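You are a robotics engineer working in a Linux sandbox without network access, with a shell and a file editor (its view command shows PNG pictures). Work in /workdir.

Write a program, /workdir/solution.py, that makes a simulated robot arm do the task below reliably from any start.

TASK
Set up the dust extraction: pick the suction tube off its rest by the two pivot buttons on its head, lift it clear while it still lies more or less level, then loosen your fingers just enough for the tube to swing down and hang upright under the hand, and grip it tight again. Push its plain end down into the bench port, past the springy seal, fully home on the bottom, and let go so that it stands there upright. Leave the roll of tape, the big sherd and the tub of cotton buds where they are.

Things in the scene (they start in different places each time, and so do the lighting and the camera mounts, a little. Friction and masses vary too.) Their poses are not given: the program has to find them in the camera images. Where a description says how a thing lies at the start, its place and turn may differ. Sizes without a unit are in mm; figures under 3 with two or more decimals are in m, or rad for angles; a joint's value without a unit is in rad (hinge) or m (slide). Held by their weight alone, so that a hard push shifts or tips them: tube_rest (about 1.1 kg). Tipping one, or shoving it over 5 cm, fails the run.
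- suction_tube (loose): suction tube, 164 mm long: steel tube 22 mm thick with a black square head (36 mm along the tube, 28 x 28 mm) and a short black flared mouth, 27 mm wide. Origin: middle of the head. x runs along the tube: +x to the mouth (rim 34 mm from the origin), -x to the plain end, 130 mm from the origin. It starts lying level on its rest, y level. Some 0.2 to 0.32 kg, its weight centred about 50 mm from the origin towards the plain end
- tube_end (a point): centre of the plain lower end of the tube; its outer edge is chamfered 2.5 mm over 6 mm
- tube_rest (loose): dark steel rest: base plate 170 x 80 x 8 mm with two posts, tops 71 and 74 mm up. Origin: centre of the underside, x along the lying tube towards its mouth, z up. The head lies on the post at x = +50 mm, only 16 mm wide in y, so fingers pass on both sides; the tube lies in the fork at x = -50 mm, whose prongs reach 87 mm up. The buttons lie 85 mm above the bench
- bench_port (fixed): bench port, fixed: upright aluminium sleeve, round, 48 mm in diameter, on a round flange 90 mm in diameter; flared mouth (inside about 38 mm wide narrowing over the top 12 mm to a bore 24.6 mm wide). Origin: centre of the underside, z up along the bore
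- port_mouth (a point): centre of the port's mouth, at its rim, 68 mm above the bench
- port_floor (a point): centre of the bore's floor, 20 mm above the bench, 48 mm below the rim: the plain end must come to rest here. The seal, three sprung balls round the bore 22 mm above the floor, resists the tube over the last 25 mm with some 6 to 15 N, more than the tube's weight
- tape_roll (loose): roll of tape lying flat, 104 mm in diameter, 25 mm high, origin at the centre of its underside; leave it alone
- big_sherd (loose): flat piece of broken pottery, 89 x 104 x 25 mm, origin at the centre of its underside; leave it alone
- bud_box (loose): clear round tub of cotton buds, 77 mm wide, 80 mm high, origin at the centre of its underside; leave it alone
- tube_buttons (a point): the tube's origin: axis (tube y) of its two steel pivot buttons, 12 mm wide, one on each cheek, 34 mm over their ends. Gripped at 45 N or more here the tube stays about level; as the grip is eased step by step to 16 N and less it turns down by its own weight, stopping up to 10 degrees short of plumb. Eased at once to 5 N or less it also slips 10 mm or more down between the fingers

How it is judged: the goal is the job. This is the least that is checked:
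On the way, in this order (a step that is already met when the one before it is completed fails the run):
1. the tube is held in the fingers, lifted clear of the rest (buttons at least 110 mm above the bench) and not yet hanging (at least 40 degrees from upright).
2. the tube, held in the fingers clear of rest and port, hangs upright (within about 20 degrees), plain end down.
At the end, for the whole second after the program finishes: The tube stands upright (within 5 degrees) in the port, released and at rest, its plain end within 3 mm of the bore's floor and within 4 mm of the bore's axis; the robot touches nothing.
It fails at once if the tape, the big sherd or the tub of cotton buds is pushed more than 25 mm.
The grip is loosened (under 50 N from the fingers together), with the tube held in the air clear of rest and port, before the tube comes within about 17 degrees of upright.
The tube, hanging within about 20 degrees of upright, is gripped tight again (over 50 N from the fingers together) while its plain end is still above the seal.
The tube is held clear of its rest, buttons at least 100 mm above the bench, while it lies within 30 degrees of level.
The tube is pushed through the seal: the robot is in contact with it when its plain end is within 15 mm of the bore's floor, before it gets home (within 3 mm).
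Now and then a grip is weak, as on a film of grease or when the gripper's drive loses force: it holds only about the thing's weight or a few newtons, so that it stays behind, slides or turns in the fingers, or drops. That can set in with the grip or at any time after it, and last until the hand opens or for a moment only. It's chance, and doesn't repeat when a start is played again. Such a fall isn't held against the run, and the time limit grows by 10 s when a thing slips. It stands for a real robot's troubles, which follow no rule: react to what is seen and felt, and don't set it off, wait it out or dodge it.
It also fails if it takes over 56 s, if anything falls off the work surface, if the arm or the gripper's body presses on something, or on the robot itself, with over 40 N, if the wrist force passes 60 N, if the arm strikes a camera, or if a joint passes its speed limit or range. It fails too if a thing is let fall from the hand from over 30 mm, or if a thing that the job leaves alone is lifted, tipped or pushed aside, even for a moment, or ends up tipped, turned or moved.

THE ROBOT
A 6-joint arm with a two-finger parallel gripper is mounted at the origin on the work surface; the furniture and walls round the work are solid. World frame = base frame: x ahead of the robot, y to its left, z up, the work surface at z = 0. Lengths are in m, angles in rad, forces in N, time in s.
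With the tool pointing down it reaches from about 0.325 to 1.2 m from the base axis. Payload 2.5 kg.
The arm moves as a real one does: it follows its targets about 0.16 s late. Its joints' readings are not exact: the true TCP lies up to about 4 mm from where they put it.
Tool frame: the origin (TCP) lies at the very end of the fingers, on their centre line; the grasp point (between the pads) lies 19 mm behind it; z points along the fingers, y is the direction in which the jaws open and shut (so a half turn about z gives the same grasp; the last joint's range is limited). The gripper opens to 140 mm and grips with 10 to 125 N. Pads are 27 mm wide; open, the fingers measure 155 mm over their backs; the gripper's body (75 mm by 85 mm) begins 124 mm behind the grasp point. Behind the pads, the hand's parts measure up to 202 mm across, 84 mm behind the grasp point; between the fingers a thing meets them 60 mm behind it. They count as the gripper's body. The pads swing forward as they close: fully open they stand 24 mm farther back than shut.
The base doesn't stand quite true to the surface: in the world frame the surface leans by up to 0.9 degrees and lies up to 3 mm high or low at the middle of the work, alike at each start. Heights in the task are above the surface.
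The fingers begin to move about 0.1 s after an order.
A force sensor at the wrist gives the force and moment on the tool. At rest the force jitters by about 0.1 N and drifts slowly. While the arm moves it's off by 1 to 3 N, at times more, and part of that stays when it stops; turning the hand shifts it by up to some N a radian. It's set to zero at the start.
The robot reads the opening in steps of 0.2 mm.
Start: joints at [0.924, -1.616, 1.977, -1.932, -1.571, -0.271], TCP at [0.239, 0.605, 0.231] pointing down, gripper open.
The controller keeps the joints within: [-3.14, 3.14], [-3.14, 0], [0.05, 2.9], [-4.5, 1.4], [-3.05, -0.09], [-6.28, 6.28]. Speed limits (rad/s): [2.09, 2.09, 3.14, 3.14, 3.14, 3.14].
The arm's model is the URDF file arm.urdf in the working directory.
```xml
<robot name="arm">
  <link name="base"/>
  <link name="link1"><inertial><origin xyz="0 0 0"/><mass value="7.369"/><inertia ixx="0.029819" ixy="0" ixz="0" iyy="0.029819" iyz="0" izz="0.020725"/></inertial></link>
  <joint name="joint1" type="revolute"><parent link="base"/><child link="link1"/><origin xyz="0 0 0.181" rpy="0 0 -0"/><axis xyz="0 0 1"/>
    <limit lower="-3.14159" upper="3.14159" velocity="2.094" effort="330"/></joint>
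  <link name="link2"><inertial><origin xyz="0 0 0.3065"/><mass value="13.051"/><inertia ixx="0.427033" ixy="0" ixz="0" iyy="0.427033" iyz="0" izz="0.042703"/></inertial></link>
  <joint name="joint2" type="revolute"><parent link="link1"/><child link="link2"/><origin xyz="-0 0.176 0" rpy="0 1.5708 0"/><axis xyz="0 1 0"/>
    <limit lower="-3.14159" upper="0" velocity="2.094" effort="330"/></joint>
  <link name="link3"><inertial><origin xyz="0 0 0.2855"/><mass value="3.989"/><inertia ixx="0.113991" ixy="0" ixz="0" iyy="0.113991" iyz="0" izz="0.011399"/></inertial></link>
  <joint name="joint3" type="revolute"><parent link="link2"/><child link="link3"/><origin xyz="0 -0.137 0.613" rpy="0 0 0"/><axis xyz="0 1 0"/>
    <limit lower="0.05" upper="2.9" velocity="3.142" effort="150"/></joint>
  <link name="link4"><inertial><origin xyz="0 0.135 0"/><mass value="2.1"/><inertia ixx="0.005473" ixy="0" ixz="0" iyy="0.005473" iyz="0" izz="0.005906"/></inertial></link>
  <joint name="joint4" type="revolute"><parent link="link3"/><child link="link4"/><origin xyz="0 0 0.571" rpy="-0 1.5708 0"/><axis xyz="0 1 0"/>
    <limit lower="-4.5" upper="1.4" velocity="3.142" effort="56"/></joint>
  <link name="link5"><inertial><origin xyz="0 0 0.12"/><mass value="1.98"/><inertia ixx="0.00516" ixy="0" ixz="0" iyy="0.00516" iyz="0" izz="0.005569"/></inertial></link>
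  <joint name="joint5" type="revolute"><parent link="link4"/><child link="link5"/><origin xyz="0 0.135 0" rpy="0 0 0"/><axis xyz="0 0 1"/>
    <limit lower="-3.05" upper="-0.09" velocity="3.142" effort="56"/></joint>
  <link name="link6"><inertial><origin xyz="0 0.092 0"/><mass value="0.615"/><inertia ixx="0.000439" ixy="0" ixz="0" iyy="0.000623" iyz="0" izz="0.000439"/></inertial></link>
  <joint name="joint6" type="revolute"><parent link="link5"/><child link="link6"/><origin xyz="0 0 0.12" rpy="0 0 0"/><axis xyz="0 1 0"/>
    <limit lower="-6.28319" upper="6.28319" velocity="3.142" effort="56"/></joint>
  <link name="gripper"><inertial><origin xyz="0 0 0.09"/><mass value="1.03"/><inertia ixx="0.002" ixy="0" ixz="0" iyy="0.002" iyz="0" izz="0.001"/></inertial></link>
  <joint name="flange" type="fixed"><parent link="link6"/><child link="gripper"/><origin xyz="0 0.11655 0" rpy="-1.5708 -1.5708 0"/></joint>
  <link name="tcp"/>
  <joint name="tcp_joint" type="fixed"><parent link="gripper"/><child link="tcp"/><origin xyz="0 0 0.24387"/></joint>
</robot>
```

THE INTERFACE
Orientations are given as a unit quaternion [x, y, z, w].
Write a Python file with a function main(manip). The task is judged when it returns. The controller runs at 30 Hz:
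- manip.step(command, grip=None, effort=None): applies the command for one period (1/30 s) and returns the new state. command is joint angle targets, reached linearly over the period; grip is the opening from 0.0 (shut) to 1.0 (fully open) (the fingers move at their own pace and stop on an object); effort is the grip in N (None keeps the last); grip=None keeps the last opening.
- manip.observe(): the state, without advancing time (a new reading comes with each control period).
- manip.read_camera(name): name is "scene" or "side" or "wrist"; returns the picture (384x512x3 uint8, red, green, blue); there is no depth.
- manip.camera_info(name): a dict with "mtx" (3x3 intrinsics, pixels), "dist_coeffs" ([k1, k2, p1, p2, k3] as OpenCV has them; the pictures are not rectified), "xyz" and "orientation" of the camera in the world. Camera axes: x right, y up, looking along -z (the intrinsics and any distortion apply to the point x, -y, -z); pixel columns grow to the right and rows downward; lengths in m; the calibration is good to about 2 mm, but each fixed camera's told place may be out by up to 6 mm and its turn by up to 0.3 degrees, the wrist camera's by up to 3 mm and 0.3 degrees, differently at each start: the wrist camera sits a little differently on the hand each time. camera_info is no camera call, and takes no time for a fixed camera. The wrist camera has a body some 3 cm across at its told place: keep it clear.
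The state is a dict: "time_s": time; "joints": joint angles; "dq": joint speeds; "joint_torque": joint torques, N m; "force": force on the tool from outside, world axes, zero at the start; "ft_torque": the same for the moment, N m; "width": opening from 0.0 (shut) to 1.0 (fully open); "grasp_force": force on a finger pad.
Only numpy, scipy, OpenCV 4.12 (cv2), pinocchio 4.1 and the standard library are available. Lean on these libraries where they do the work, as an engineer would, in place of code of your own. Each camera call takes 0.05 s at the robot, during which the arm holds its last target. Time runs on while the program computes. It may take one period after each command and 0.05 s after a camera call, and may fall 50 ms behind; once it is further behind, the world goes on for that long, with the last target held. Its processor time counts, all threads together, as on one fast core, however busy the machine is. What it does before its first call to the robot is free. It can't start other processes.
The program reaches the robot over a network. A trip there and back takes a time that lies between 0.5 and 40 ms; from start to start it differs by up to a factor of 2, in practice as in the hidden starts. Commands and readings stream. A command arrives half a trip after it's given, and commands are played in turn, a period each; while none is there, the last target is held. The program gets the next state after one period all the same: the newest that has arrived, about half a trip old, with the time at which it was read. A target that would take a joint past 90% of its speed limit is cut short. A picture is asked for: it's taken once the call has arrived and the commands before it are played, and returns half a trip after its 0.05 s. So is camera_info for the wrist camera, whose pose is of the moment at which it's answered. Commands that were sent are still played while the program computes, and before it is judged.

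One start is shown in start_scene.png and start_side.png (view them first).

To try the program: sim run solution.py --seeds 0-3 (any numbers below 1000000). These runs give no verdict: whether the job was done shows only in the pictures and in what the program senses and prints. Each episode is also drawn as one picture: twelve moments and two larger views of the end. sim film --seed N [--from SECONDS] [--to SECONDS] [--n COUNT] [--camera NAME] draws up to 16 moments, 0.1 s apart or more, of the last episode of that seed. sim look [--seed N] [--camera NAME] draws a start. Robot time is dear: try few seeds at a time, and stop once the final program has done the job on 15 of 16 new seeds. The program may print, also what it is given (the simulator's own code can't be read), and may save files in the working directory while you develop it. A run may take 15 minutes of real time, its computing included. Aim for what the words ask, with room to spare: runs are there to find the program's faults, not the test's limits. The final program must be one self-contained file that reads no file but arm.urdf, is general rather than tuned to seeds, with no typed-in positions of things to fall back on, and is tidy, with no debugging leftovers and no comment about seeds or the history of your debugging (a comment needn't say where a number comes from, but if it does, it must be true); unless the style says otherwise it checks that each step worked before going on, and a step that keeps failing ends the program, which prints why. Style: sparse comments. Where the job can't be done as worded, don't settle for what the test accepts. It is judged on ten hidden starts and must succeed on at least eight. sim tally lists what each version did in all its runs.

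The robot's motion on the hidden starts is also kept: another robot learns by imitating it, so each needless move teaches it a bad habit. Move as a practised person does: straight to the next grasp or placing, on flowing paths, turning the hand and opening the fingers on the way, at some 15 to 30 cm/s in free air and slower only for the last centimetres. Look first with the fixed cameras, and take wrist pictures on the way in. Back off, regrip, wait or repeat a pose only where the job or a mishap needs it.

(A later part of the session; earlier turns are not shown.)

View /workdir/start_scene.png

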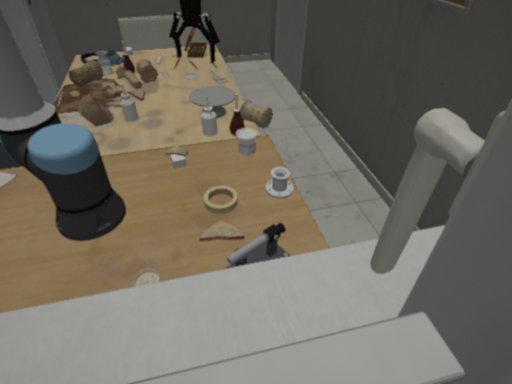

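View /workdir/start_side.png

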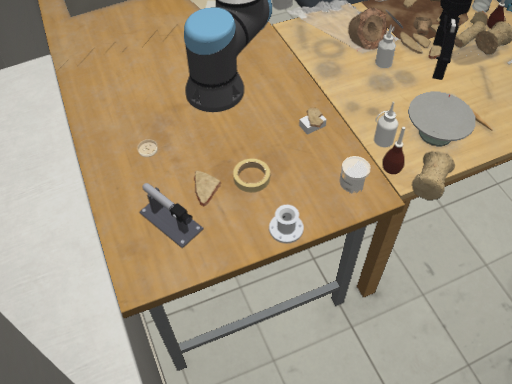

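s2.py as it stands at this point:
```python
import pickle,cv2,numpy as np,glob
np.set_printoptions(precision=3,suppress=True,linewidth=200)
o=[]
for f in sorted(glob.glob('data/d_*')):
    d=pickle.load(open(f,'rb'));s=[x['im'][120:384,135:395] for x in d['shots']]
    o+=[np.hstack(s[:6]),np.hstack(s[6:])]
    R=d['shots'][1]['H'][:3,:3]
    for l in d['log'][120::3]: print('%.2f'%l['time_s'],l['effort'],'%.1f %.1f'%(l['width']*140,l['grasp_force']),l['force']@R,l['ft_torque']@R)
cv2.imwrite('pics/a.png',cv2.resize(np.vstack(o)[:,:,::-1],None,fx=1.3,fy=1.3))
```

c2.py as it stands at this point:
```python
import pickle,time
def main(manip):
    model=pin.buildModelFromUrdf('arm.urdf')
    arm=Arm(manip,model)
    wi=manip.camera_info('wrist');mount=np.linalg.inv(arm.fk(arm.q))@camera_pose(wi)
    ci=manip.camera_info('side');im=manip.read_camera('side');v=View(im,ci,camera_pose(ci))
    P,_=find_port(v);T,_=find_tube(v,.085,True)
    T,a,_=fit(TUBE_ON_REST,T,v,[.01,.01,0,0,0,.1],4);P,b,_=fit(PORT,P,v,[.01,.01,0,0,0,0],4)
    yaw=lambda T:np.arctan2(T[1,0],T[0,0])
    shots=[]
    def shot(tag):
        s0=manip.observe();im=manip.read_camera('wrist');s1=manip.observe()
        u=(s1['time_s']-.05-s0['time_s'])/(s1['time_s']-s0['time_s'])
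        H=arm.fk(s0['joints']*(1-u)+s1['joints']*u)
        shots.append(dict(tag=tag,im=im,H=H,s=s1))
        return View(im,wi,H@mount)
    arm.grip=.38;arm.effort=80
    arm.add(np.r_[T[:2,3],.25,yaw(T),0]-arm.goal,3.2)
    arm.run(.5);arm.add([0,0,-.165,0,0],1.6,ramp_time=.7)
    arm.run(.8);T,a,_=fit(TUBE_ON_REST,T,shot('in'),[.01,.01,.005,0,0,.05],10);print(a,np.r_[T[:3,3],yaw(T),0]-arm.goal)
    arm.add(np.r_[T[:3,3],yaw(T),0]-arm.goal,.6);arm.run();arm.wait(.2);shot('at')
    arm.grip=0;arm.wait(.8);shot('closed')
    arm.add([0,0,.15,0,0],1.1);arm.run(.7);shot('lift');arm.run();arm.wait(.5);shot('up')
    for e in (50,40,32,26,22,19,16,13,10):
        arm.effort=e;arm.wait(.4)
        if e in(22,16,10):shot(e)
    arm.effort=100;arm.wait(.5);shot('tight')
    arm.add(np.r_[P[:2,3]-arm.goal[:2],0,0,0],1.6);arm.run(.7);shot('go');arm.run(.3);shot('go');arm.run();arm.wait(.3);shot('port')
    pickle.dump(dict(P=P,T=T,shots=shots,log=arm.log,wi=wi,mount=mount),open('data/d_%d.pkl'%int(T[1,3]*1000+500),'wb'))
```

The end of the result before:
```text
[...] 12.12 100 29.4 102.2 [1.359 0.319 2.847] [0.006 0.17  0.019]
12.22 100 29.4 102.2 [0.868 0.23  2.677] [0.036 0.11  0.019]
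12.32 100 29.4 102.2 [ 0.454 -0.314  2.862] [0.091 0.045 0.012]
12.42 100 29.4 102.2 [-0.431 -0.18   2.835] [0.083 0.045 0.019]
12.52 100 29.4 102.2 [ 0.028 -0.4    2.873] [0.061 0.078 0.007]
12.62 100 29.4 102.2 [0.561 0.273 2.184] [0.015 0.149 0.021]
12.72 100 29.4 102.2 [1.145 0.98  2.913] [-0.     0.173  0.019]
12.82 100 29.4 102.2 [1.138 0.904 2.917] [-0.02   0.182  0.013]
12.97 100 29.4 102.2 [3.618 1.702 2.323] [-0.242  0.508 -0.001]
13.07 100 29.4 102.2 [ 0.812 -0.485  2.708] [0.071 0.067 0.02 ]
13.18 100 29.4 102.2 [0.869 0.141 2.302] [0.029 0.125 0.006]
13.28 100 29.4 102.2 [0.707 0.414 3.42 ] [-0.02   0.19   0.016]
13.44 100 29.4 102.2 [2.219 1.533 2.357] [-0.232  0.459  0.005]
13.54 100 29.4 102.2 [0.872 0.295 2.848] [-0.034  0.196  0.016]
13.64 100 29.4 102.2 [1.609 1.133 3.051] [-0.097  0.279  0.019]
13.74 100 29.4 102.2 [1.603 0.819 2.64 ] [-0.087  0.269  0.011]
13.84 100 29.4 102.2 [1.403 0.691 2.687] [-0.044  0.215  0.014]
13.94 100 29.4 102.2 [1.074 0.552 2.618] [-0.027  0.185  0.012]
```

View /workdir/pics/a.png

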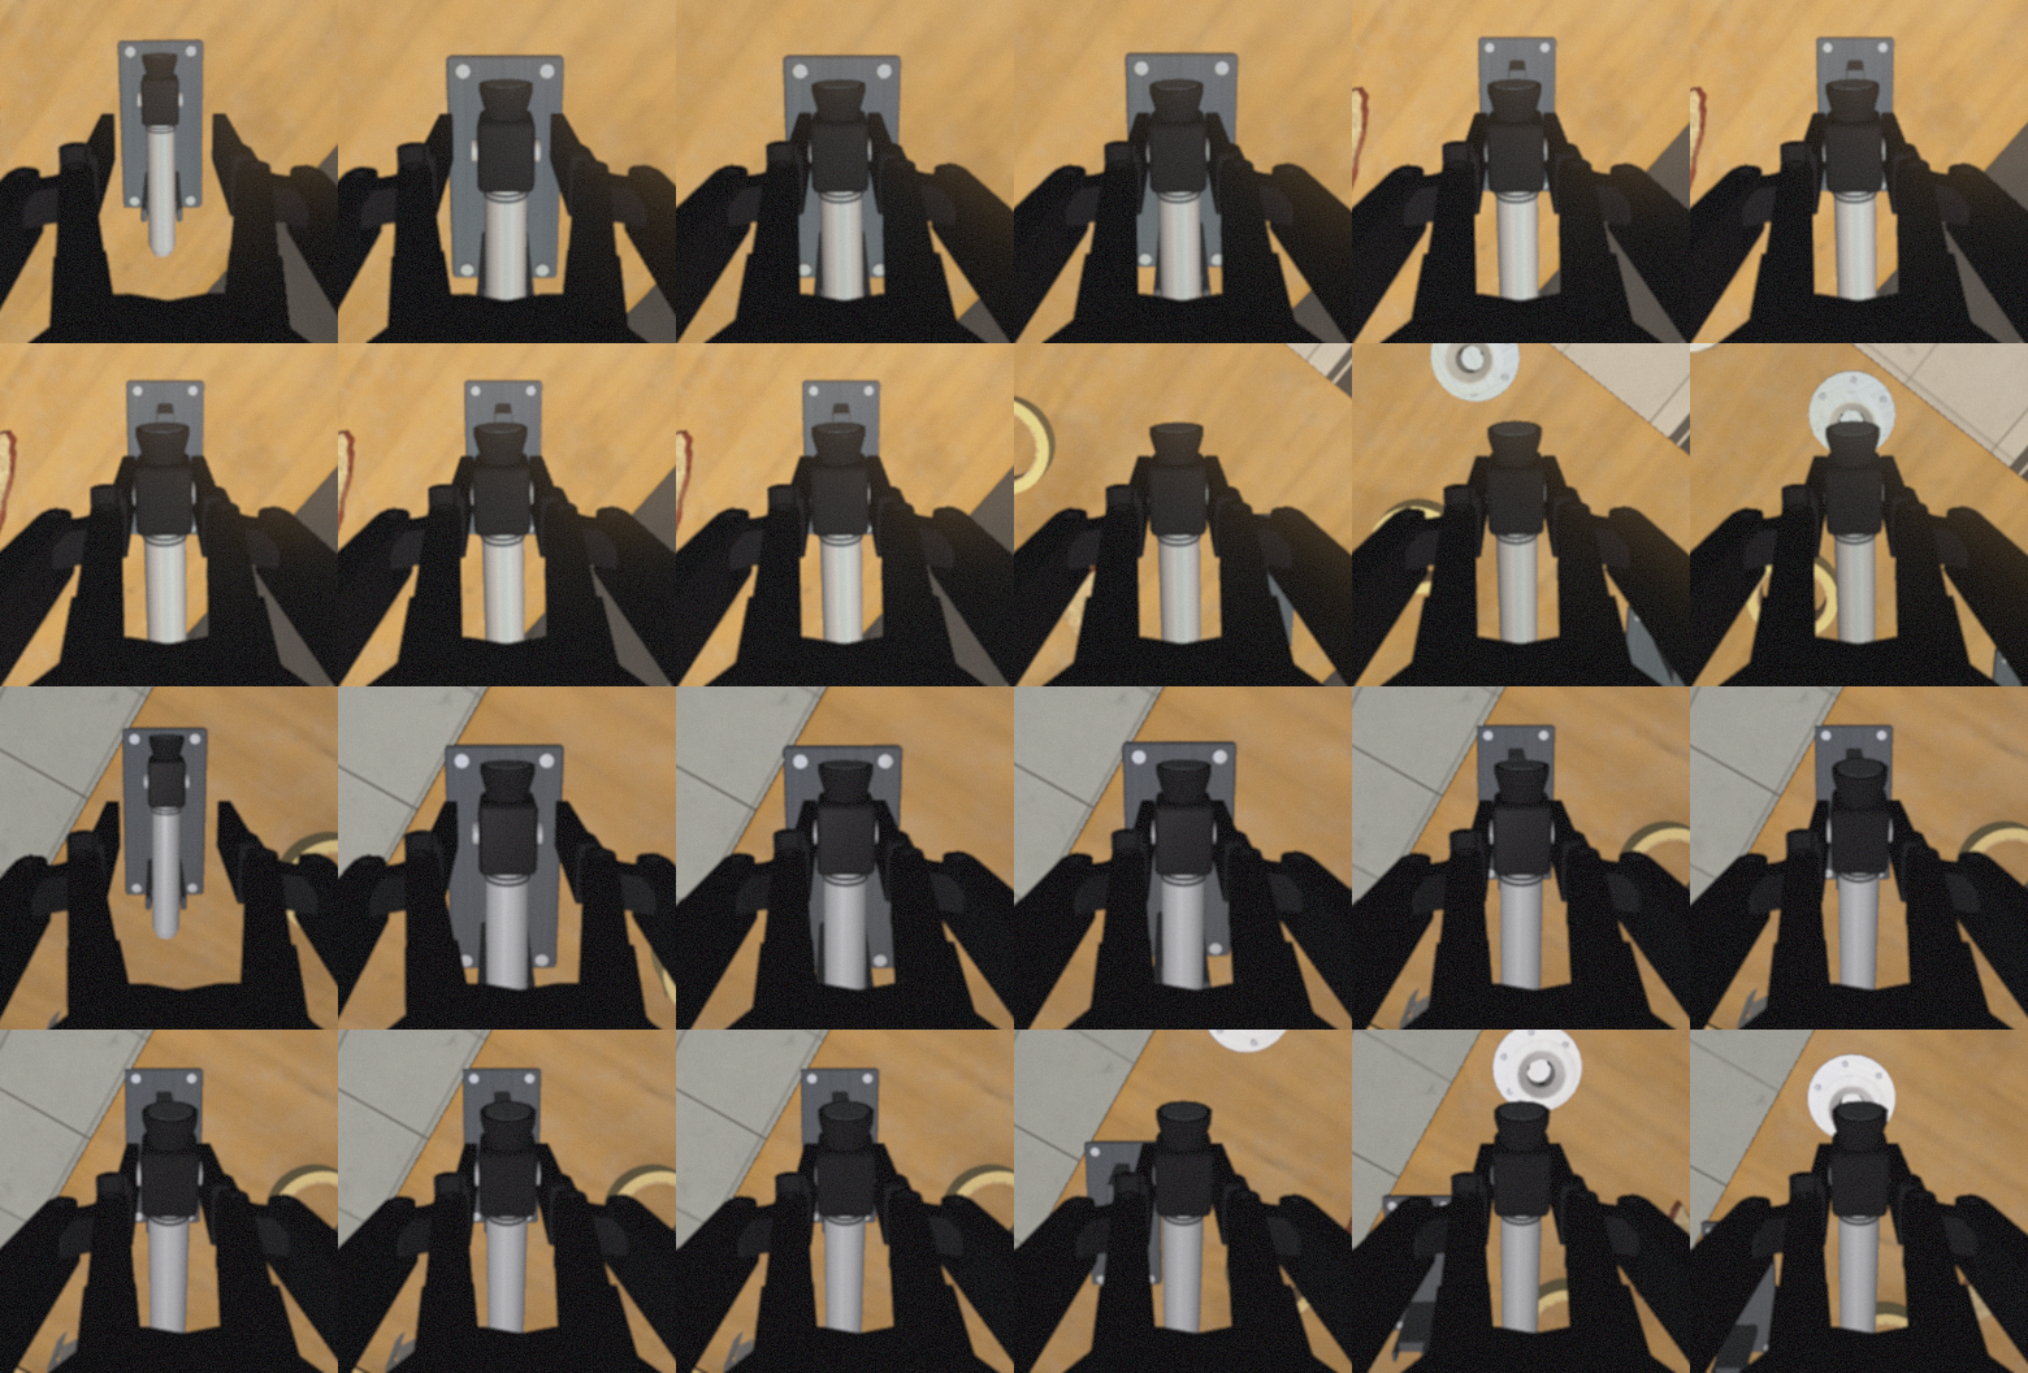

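```bash
cd /workdir; rm data/d_*; python - <<'E'
s=open('c2.py').read()
a=s.index("    for e in (50");b=s.index("    arm.effort=100")
s=s[:a]+'''    arm.grip=arm.state['width'];marks=[25,15,9]
    for k in range(200):
        f=arm.state['grasp_force']
        if f<9:break
        arm.grip+=(.002 if f>40 else .0006)/.14*DT;arm.step();arm.log[-1]['effort']=round(arm.grip*140,2)
        if f<marks[0]:shot(marks.pop(0))
    arm.wait(.8);shot('loose');arm.grip=0
'''+s[b:]
open('c2.py','w').write(s)
E
cat vis.py fit.py mot.py c2.py > run.py; sim run run.py --seeds 2-3; sed -i 's/\[120::3\]/[190:-55:2]/' s2.py; python s2.py
```

View /workdir/pics/a.png

```text
seed 2: ran (15.78 s, 0.34 s of it while the program computed)
  peaks (forces smoothed over 0.04 s; joint_speed as a share of its limit): {'wrist_N': 9.55, 'joint_speed': 0.24}
  printed:
    0.7807017543859649 [-0.0113134  -0.00075614 -0.00535118 -0.00932379  0.        ]
seed 3: ran (16.08 s, 0.38 s of it while the program computed)
  peaks (forces smoothed over 0.04 s; joint_speed as a share of its limit): {'wrist_N': 8.8, 'joint_speed': 0.34}
  printed:
    0.7222222222222222 [-1.32280743e-03  1.88838176e-03  2.81863983e-05 -2.11833969e-03
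      0.00000000e+00]
seed 2 drawn, picture: /workdir/pics/film_18_2.png
seed 3 drawn, picture: /workdir/pics/film_18_3.png
2 run
7.06 80 30.4 78.4 [0.231 0.341 1.853] [-0.009  0.145 -0.002]
7.12 80 30.4 78.4 [0.238 0.298 2.904] [-0.018  0.149  0.005]
7.19 80 30.4 78.4 [-0.11   0.239  2.85 ] [-0.02   0.152  0.003]
7.26 80 30.4 78.4 [0.081 0.297 3.224] [-0.015  0.154 -0.003]
7.33 80 30.4 78.4 [0.046 0.396 3.245] [-0.016  0.152 -0.003]
7.39 80 30.4 78.4 [-0.029  0.249  3.297] [-0.016  0.153  0.   ]
7.46 80 30.4 78.4 [-0.15   0.221  3.371] [-0.017  0.149  0.001]
7.53 80 30.4 78.4 [-0.064  0.285  3.396] [-0.013  0.158 -0.   ]
7.59 80 30.4 78.4 [-0.126  0.327  3.355] [-0.015  0.167 -0.005]
7.72 30.48 30.4 78.4 [-0.196  0.312  3.372] [-0.019  0.152 -0.002]
7.78 30.62 30.4 78.4 [0.059 0.333 3.376] [-0.015  0.153 -0.004]
7.85 30.75 30.4 78.4 [0.015 0.256 3.344] [-0.012  0.164 -0.001]
7.92 30.88 31.1 59.4 [-0.114  0.289  3.196] [-0.02   0.144 -0.002]
7.98 31.02 31.3 55.9 [-0.132  0.217  3.486] [-0.011  0.161  0.001]
8.05 31.15 31.4 53.4 [-0.017  0.323  3.329] [-0.021  0.157  0.003]
8.12 31.28 31.6 50.8 [-0.035  0.398  3.326] [-0.032  0.158  0.001]
8.18 31.42 31.6 48.3 [-0.028  0.411  3.281] [-0.019  0.156 -0.003]
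8.25 31.55 31.7 45.7 [0.057 0.216 3.405] [-0.016  0.164 -0.007]
8.32 31.68 31.9 43.3 [-0.147  0.341  3.385] [-0.024  0.153  0.004]
8.38 31.82 32.0 41.0 [-0.118  0.276  3.308] [-0.02   0.161 -0.004]
8.45 31.9 32.0 38.7 [-0.054  0.215  3.411] [-0.018  0.149  0.001]
8.52 31.94 32.2 36.4 [0.013 0.217 3.33 ] [-0.013  0.156  0.002]
8.58 31.98 32.2 35.6 [-0.049  0.25   3.36 ] [-0.023  0.157 -0.004]
8.65 32.02 32.3 34.9 [-0.058  0.285  3.287] [-0.015  0.159 -0.004]
8.72 32.06 32.3 34.2 [-0.167  0.136  3.366] [-0.021  0.161 -0.001]
8.78 32.1 32.3 33.5 [-0.006  0.202  3.257] [-0.023  0.156 -0.003]
8.85 32.14 32.3 32.8 [-0.063  0.366  3.3  ] [-0.027  0.153  0.   ]
8.92 32.18 32.5 32.1 [-0.048  0.239  3.347] [-0.017  0.162  0.003]
8.98 32.22 32.5 31.5 [-0.009  0.306  3.346] [-0.015  0.158  0.004]
9.05 32.26 32.5 30.8 [-0.086  0.142  3.454] [-0.024  0.156  0.002]
9.12 32.3 32.5 30.1 [0.012 0.337 3.433] [-0.016  0.162 -0.003]
9.18 32.34 32.5 29.4 [-0.077  0.31   3.435] [-0.019  0.155  0.009]
9.25 32.38 32.6 28.7 [-0.118  0.204  3.346] [-0.016  0.16   0.003]
9.32 32.42 32.6 28.0 [-0.058  0.322  3.43 ] [-0.015  0.154  0.006]
9.38 32.46 32.6 27.4 [0.012 0.294 3.383] [-0.027  0.153 -0.004]
9.45 32.5 32.6 26.7 [-0.032  0.416  3.235] [-0.017  0.151  0.005]
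9.52 32.54 32.8 26.0 [-0.069  0.192  3.381] [-0.019  0.164  0.006]
9.58 32.58 32.8 25.3 [0.068 0.273 3.362] [-0.023  0.156 -0.005]
9.65 32.62 32.8 24.6 [-0.032  0.33   3.466] [-0.011  0.149  0.003]
9.78 32.66 32.8 23.5 [-0.069  0.257  3.265] [-0.017  0.153  0.005]
9.84 32.7 32.9 23.2 [-0.033  0.257  3.29 ] [-0.018  0.156  0.003]
9.91 32.74 32.9 22.6 [-0.062  0.255  3.2  ] [-0.023  0.158  0.002]
9.97 32.78 32.9 21.9 [-0.052  0.144  3.367] [-0.021  0.153 -0.002]
10.04 32.82 32.9 21.2 [-0.034  0.247  3.366] [-0.019  0.161  0.007]
10.11 32.86 32.9 20.5 [-0.016  0.215  3.479] [-0.016  0.154 -0.003]
10.18 32.9 33.1 19.8 [-0.027  0.222  3.3  ] [-0.022  0.155 -0.   ]
10.24 32.94 33.1 19.1 [0.07  0.323 3.309] [-0.014  0.153  0.004]
10.31 32.98 33.1 18.4 [-0.099  0.339  3.373] [-0.017  0.155 -0.002]
10.38 33.02 33.1 17.8 [-0.053  0.352  3.343] [-0.01   0.152  0.003]
10.44 33.06 33.2 17.1 [-0.083  0.284  3.405] [-0.024  0.163  0.006]
10.51 33.1 33.2 16.4 [0.01  0.306 3.172] [-0.011  0.146  0.007]
10.57 33.14 33.2 15.7 [-0.061  0.17   3.154] [-0.016  0.123  0.008]
10.64 33.18 33.2 15.0 [-0.303  0.247  3.019] [-0.012  0.075  0.008]
10.78 33.22 33.4 13.5 [-0.411  0.208  3.501] [-0.015  0.001  0.004]
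10.84 33.26 33.4 13.3 [0.056 0.218 3.833] [-0.027  0.117  0.005]
10.91 33.3 33.4 12.6 [0.494 0.308 3.546] [-0.009  0.261  0.   ]
10.97 33.34 33.4 11.9 [0.599 0.31  3.481] [-0.024  0.303  0.005]
11.04 33.38 33.4 11.3 [-0.643  0.221  3.087] [-0.02  -0.192 -0.003]
11.11 33.42 33.5 10.6 [0.403 0.236 3.39 ] [-0.017  0.246 -0.002]
11.18 33.46 33.5 9.9 [-0.511  0.222  3.252] [-0.022 -0.139  0.005]
11.24 33.5 33.5 9.3 [0.332 0.187 3.351] [-0.017  0.203  0.009]
11.31 80 33.5 8.6 [-0.301  0.194  3.263] [-0.025 -0.098 -0.001]
11.38 80 33.5 7.9 [0.26  0.116 3.409] [-0.022  0.174 -0.004]
11.44 80 33.5 7.9 [-0.322  0.212  3.36 ] [-0.018 -0.066 -0.   ]
11.51 80 33.5 7.9 [0.159 0.169 3.453] [-0.019  0.147  0.003]
11.57 80 33.5 7.9 [-0.36   0.137  3.284] [-0.021 -0.048  0.003]
11.64 80 33.5 7.9 [0.12  0.147 3.427] [-0.017  0.125  0.005]
11.71 80 33.5 7.9 [-0.222  0.     3.234] [-0.017 -0.031 -0.   ]
11.78 80 33.5 7.9 [0.128 0.183 3.375] [-0.014  0.103  0.005]
11.84 80 33.5 7.9 [-0.188  0.072  3.425] [-0.023 -0.013 -0.002]
11.91 80 33.5 7.9 [0.109 0.236 3.432] [-0.012  0.09  -0.003]
11.97 80 33.5 7.9 [-0.182  0.182  3.39 ] [-0.014 -0.003  0.003]
12.04 80 33.5 7.9 [-0.006  0.146  3.347] [-0.015  0.089 -0.002]
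12.18 100 33.5 7.9 [0.125 0.146 3.247] [-0.016  0.069  0.007]
12.24 100 33.5 7.9 [-0.127  0.199  3.248] [-0.011  0.016 -0.002]
12.31 100 29.3 100.2 [0.116 0.171 3.339] [-0.01   0.063  0.   ]
12.38 100 29.3 100.1 [-0.148  0.175  3.312] [-0.02   0.051 -0.002]
12.44 100 29.3 100.1 [-0.035  0.214  3.26 ] [-0.015  0.047 -0.001]
12.51 100 29.3 100.1 [-0.184  0.063  3.333] [-0.018  0.049  0.009]
12.57 100 29.3 100.1 [-0.026  0.197  3.166] [-0.016  0.047  0.001]
12.64 100 29.3 100.1 [0.044 0.309 3.329] [-0.015  0.047  0.003]
12.77 100 29.3 100.1 [-0.01   0.189  3.227] [-0.013  0.046  0.   ]
7.03 80 30.7 78.4 [-0.367 -0.004  1.37 ] [0.02  0.127 0.001]
7.09 80 30.7 78.4 [-0.112  0.372  1.638] [ 0.014  0.122 -0.001]
7.16 80 30.7 78.4 [-0.082  0.265  1.807] [0.006 0.125 0.006]
7.22 80 30.7 78.4 [-0.246  0.452  2.238] [0.007 0.133 0.   ]
7.29 80 30.7 78.4 [-0.176  0.559  2.286] [ 0.012  0.117 -0.   ]
7.36 80 30.7 78.4 [-0.327  0.475  2.406] [0.001 0.113 0.003]
7.42 80 30.7 78.4 [-0.253  0.484  2.464] [ 0.014  0.126 -0.003]
7.49 80 30.7 78.4 [-0.282  0.409  2.359] [0.008 0.131 0.004]
7.56 80 30.7 78.4 [-0.246  0.468  2.419] [0.006 0.136 0.01 ]
7.68 30.79 30.7 78.4 [-0.105  0.487  2.46 ] [0.008 0.139 0.005]
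7.75 30.92 30.7 78.4 [-0.353  0.511  2.5  ] [0.011 0.134 0.007]
7.82 31.05 30.7 78.4 [-0.262  0.313  2.402] [ 0.007  0.128 -0.007]
7.88 31.19 31.4 58.3 [-0.185  0.48   2.361] [ 0.01   0.119 -0.   ]
7.95 31.32 31.6 54.5 [-0.299  0.444  2.478] [0.01  0.131 0.002]
8.02 31.45 31.7 51.7 [-0.261  0.511  2.435] [0.001 0.14  0.004]
8.08 31.59 31.9 49.0 [-0.332  0.441  2.41 ] [0.015 0.137 0.   ]
8.15 31.72 31.9 46.2 [-0.217  0.266  2.485] [0.011 0.126 0.006]
8.22 31.85 32.0 43.6 [-0.239  0.426  2.431] [0.004 0.129 0.009]
8.28 31.99 32.2 41.0 [-0.254  0.309  2.454] [0.006 0.129 0.004]
8.35 32.07 32.3 38.5 [-0.265  0.362  2.332] [0.008 0.132 0.005]
8.42 32.11 32.3 36.1 [-0.295  0.44   2.446] [0.007 0.13  0.   ]
8.48 32.15 32.5 35.2 [-0.242  0.419  2.478] [0.011 0.13  0.001]
8.55 32.19 32.5 34.5 [-0.267  0.415  2.47 ] [0.001 0.132 0.003]
8.62 32.23 32.5 33.7 [-0.223  0.497  2.476] [ 0.007  0.125 -0.001]
8.68 32.27 32.5 33.0 [-0.217  0.338  2.452] [-0.003  0.122  0.005]
8.75 32.31 32.5 32.3 [-0.297  0.475  2.479] [0.01  0.132 0.002]
8.82 32.35 32.6 31.5 [-0.195  0.328  2.431] [0.011 0.13  0.014]
8.88 32.39 32.6 30.8 [-0.174  0.443  2.497] [0.014 0.128 0.007]
8.95 32.43 32.6 30.1 [-0.255  0.374  2.492] [0.015 0.129 0.005]
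9.02 32.47 32.6 29.3 [-0.216  0.428  2.454] [0.006 0.131 0.007]
9.08 32.51 32.8 28.6 [-0.308  0.324  2.489] [ 0.006  0.134 -0.003]
9.15 32.55 32.8 27.9 [-0.172  0.391  2.491] [0.013 0.133 0.009]
9.22 32.59 32.8 27.1 [-0.287  0.369  2.534] [ 0.008  0.138 -0.002]
9.28 32.63 32.8 26.4 [-0.156  0.395  2.503] [0.009 0.133 0.006]
9.35 32.67 32.8 25.6 [-0.267  0.325  2.504] [0.011 0.127 0.007]
9.42 32.71 32.9 24.9 [-0.227  0.532  2.522] [0.003 0.128 0.005]
9.54 32.75 32.9 23.5 [-0.204  0.451  2.52 ] [0.003 0.126 0.012]
9.61 32.79 32.9 23.4 [-0.365  0.335  2.389] [0.007 0.124 0.004]
9.68 32.83 32.9 22.7 [-0.43   0.411  2.436] [0.008 0.127 0.003]
9.74 32.87 33.1 22.0 [-0.188  0.363  2.442] [0.011 0.131 0.001]
9.81 32.91 33.1 21.2 [-0.328  0.37   2.553] [0.003 0.129 0.003]
9.88 32.95 33.1 20.5 [-0.142  0.479  2.535] [0.009 0.13  0.004]
9.94 32.99 33.1 19.7 [-0.139  0.464  2.383] [ 0.004  0.125 -0.001]
10.01 33.03 33.1 19.0 [-0.24   0.4    2.429] [ 0.006  0.129 -0.002]
10.07 33.07 33.2 18.3 [-0.219  0.462  2.585] [ 0.011  0.126 -0.002]
10.14 33.11 33.2 17.5 [-0.296  0.382  2.49 ] [0.005 0.132 0.007]
10.21 33.15 33.2 16.8 [-0.265  0.482  2.459] [0.008 0.13  0.011]
10.28 33.19 33.2 16.0 [-0.287  0.352  2.59 ] [0.004 0.133 0.   ]
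10.34 33.23 33.4 15.3 [-0.251  0.519  2.328] [0.008 0.13  0.002]
10.41 33.27 33.4 14.6 [-0.32   0.364  2.367] [0.015 0.126 0.   ]
10.53 33.31 33.4 13.4 [-0.233  0.475  2.483] [0.01  0.13  0.005]
10.60 33.35 33.4 13.1 [-0.3    0.485  2.398] [0.003 0.127 0.004]
10.67 33.39 33.4 12.3 [-0.261  0.36   2.425] [ 0.011  0.118 -0.001]
10.73 33.43 33.5 11.6 [-0.395  0.401  2.221] [0.018 0.092 0.004]
10.80 33.47 33.5 10.8 [-0.408  0.429  2.056] [0.01  0.053 0.004]
10.87 33.51 33.5 10.1 [-0.55   0.443  2.376] [ 0.009 -0.014  0.005]
10.93 33.55 33.5 9.2 [-0.583  0.469  2.649] [ 0.009 -0.012 -0.002]
11.00 80 33.7 8.4 [-0.207  0.364  2.884] [0.005 0.091 0.004]
11.07 80 33.7 7.7 [0.276 0.548 2.598] [0.006 0.23  0.   ]
11.13 80 33.7 7.6 [0.542 0.36  2.54 ] [ 0.006  0.285 -0.002]
11.20 80 33.7 7.6 [-0.859  0.307  2.261] [ 0.009 -0.214  0.001]
11.27 80 33.7 7.6 [0.3   0.381 2.415] [0.01  0.156 0.002]
11.33 80 33.7 7.6 [-0.471  0.398  2.572] [ 0.013 -0.04   0.005]
11.40 80 33.7 7.6 [-0.116  0.313  2.392] [0.011 0.005 0.003]
11.47 80 33.7 7.6 [0.027 0.455 2.567] [0.014 0.088 0.007]
11.53 80 33.7 7.6 [-0.328  0.416  2.43 ] [ 0.012 -0.082  0.01 ]
11.60 80 33.7 7.6 [0.056 0.534 2.386] [0.01  0.122 0.002]
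11.67 80 33.7 7.6 [-0.331  0.45   2.389] [ 0.006 -0.073  0.005]
11.73 80 33.7 7.6 [0.117 0.473 2.4  ] [ 0.005  0.075 -0.   ]
11.87 100 33.7 7.6 [-0.119  0.282  2.373] [0.007 0.024 0.001]
11.93 100 33.7 7.6 [-0.099  0.299  2.395] [0.01  0.026 0.001]
12.00 100 29.7 98.3 [-0.141  0.305  2.393] [ 0.021 -0.01  -0.002]
12.07 100 29.7 98.3 [-0.051  0.427  2.436] [0.01  0.016 0.004]
12.13 100 29.7 98.3 [-0.127  0.395  2.457] [ 0.015  0.014 -0.004]
12.20 100 29.7 98.3 [-0.182  0.455  2.362] [ 0.017  0.019 -0.001]
12.27 100 29.7 98.3 [-0.023  0.328  2.305] [ 0.005  0.016 -0.004]
12.33 100 29.7 98.3 [-0.078  0.341  2.48 ] [0.012 0.028 0.005]
12.47 100 29.7 98.3 [-0.01   0.436  2.457] [0.004 0.024 0.003]
```

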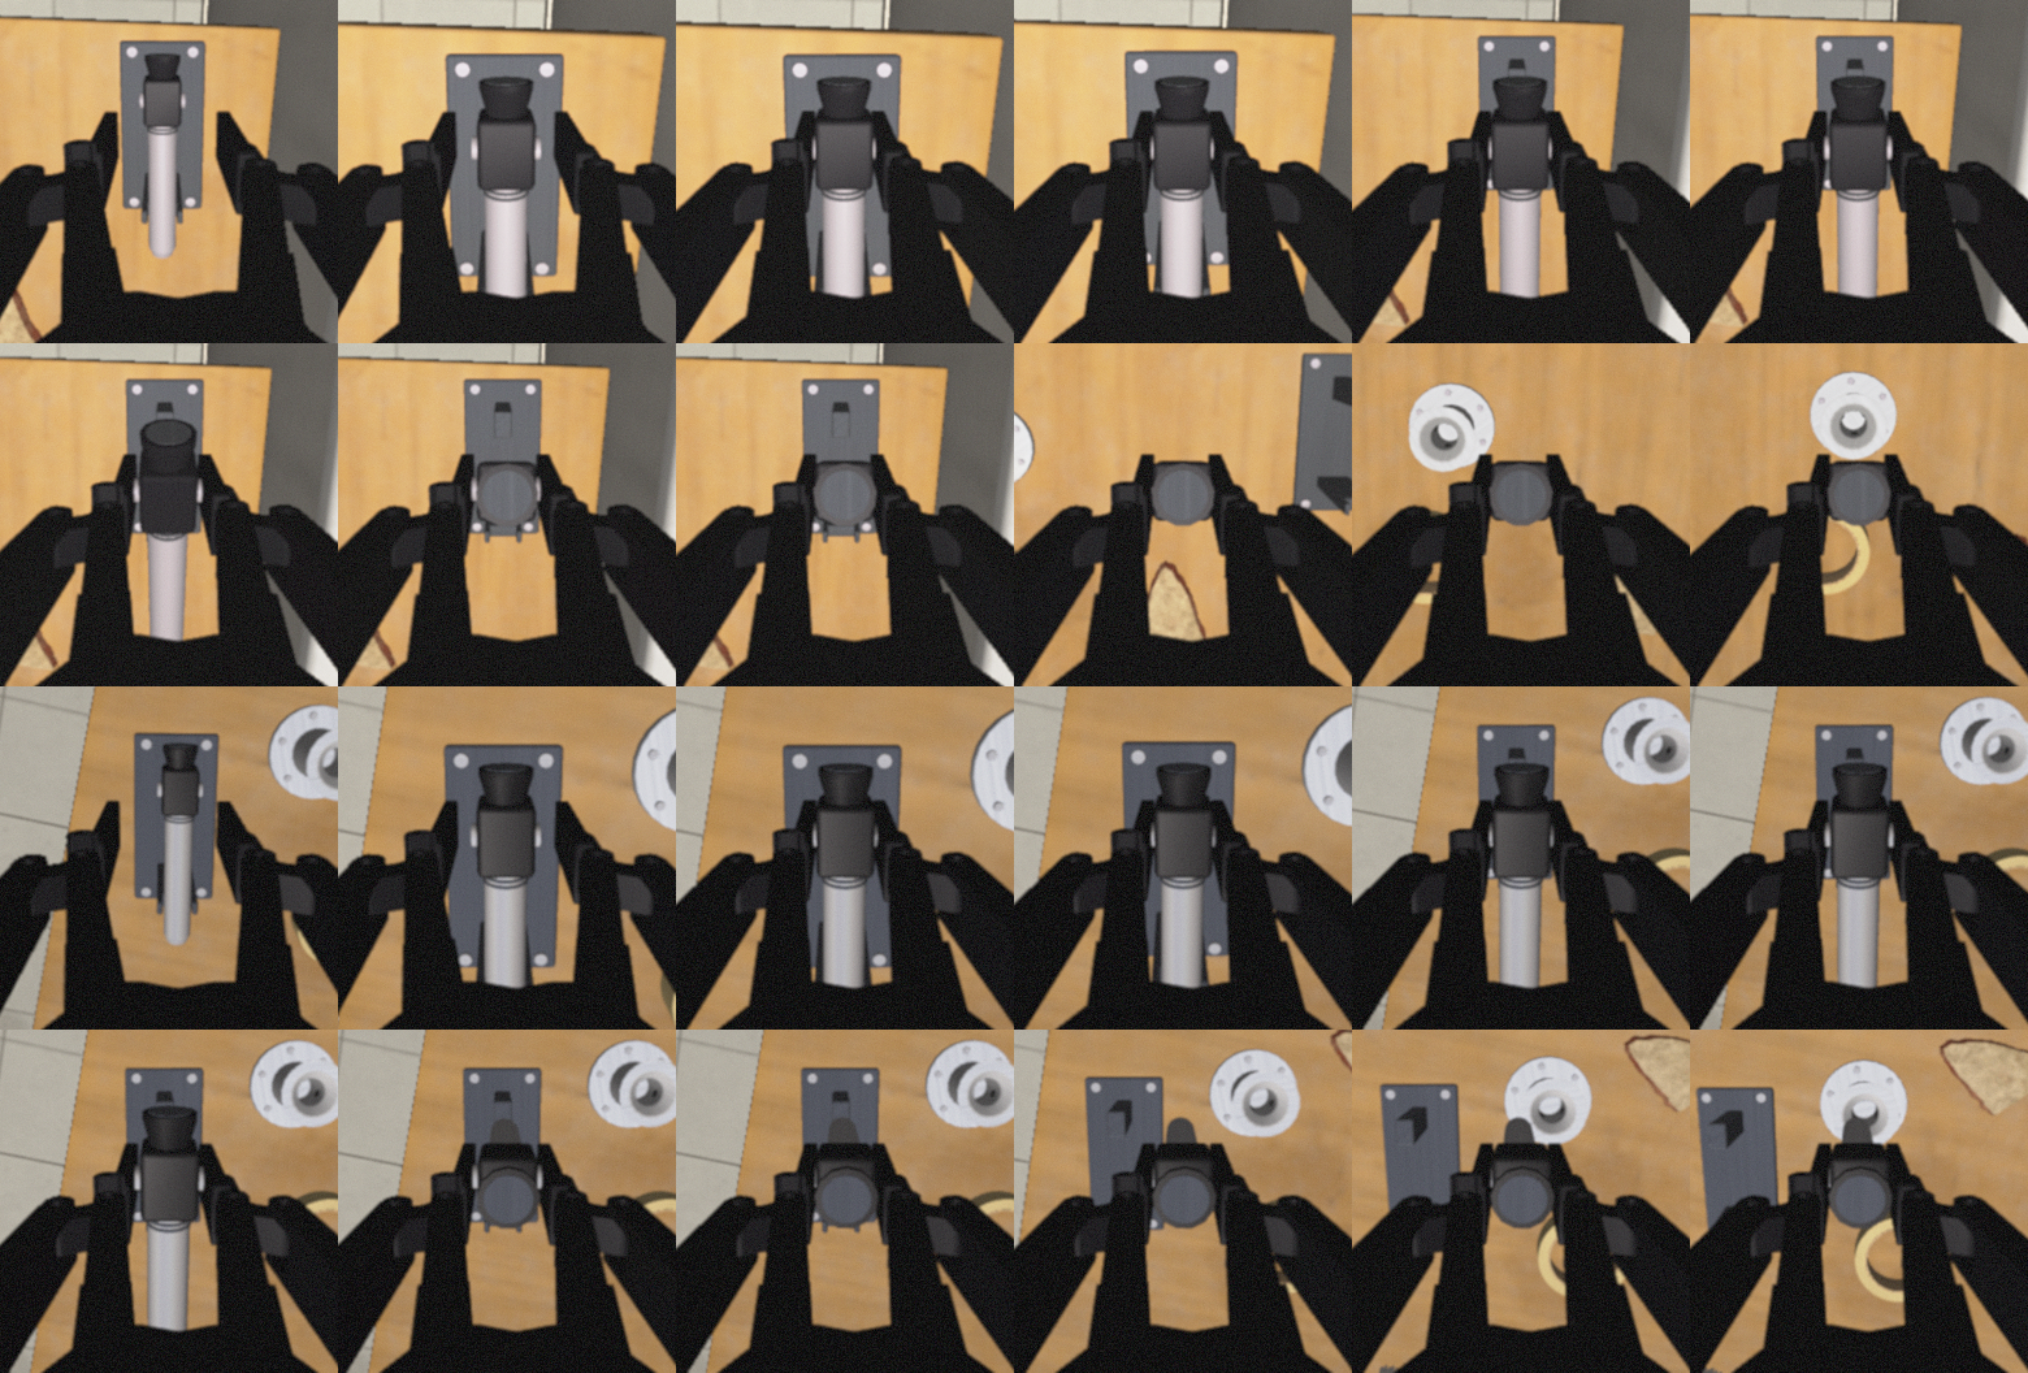

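```bash
cd /workdir; cat > t5.py <<'E'
__name__='x';exec(open('t3.py').read())
import glob
def pads(w): return [Box((0,s*(w/2+.004),-.0155),(.027,.008,.065)) for s in(-1,1)]
def held(x,z,a): return pose([x,0,z],0,0,np.pi)@pose(pitch=-a)   # a: drop of plain end
o=[]
for f in sorted(glob.glob('data/d_*')):
    d=pickle.load(open(f,'rb'));mount=d['mount']
    v=View(d['shots'][0]['im'],d['wi'],mount)
    F,a,_=fit(pads(.0532),np.eye(4),v,[.003,.003,.001,0,0,0],6);print('pads',F[:3,3]*1e3,a)
    o.append(draw(v,pads(.0532),F))
    mount=np.linalg.inv(F)@mount
    for k,s in enumerate(d['shots']):
        if s['tag'] not in('up','tight','port'):continue
        v=View(s['im'],d['wi'],mount)
        r=[]
        for a0 in ([0] if k<5 else np.radians([70,75,80,85,90,95])):
            T,a,_=fit(TUBE,held(0,0,a0),v,[.003,.001,.003,0,.1,0.01],5);r.append((a,T))
            print(s['tag'],T[:3,3]*1e3,'%.1f'%np.degrees(np.arctan2(-T[2,0],T[0,0])),'%.2f'%a)
        o.append(draw(v,TUBE,max(r,key=lambda x:x[0])[1],7,50))
cv2.imwrite('pics/a.png',cv2.resize(np.vstack([np.hstack(o[:4]),np.hstack(o[4:])])[:,:,::-1],None,fx=.7,fy=.7))
def sim(F0,rate,Fe,w2=108):
    p=w=t=0
    while t<3:
        F=max(Fe,F0-rate*t) if rate else Fe;net=np.cos(p)
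        if w==0 and abs(net)<=F/F0: t+=1e-3;continue
        s=np.sign(w) if w else np.sign(net);w1=w+w2*(net-s*F/F0)*1e-3
        w=0 if w1*s<0 else w1;p+=w*1e-3;t+=1e-3
    return round(np.degrees(p))
for rate in (5,10,15,20,25,35):
    print(rate,[[sim(F0,rate,Fe) for F0 in (10,12.3,16,20)] for Fe in (7.8,5)])
E
python t5.py
```

View /workdir/pics/a.png

```text
pads [ 0.4  0.5 -0.1] 0.4453125
up [-0.5 -0.5  1. ] -0.4 0.66
tight [-0.2 -0.4 -0.5] 74.3 0.67
tight [-0.3 -0.4 -0.3] 74.4 0.60
tight [-2.  -0.3  0.1] 77.2 0.40
tight [ 1.5 -0.6  1.5] 83.5 0.38
tight [-2.8  0.  -0.8] 86.9 0.28
tight [-0.3 -0.5 -0.3] 94.6 0.24
port [ 0.4 -0.5 -0.5] 74.2 0.71
port [ 0.1 -0.4 -0. ] 74.2 0.60
port [ 1.2 -0.7  0.4] 80.3 0.49
port [ 1.7 -0.6  1.9] 83.8 0.47
port [-3.3 -0.6 -1.2] 89.6 0.28
port [-0.  -0.7 -1.1] 94.6 0.37
pads [-1.4  1.2 -0.1] 0.484375
up [ 1.2 -0.3  0.7] 1.0 0.64
tight [ 2.2 -0.9 -0.1] 69.5 0.40
tight [ 2.5 -0.6  0.7] 77.3 0.34
tight [-2.9 -0.8 -0.7] 79.9 0.50
tight [ 1.  -0.7  0.1] 87.4 0.72
tight [-2.8 -0.5 -1.2] 89.4 0.61
tight [-0.9 -1.2 -0.4] 94.6 0.45
port [ 2.1 -0.8  0.3] 68.1 0.37
port [ 0.8 -1.  -0.2] 73.3 0.39
port [-2.1 -0.4 -1.2] 79.6 0.55
port [ 0.9 -0.6  0.6] 87.5 0.68
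port [-2.6 -0.3 -1.6] 89.5 0.63
port [-1.   0.3  0.1] 96.1 0.56
5 [[62, 59, 65, 70], [65, 71, 75, 76]]
10 [[67, 79, 71, 69], [88, 80, 72, 81]]
15 [[68, 85, 86, 78], [99, 97, 86, 78]]
20 [[68, 88, 96, 89], [103, 107, 99, 89]]
25 [[68, 89, 101, 98], [105, 112, 107, 99]]
35 [[68, 89, 106, 110], [107, 111, 96, 93]]
```

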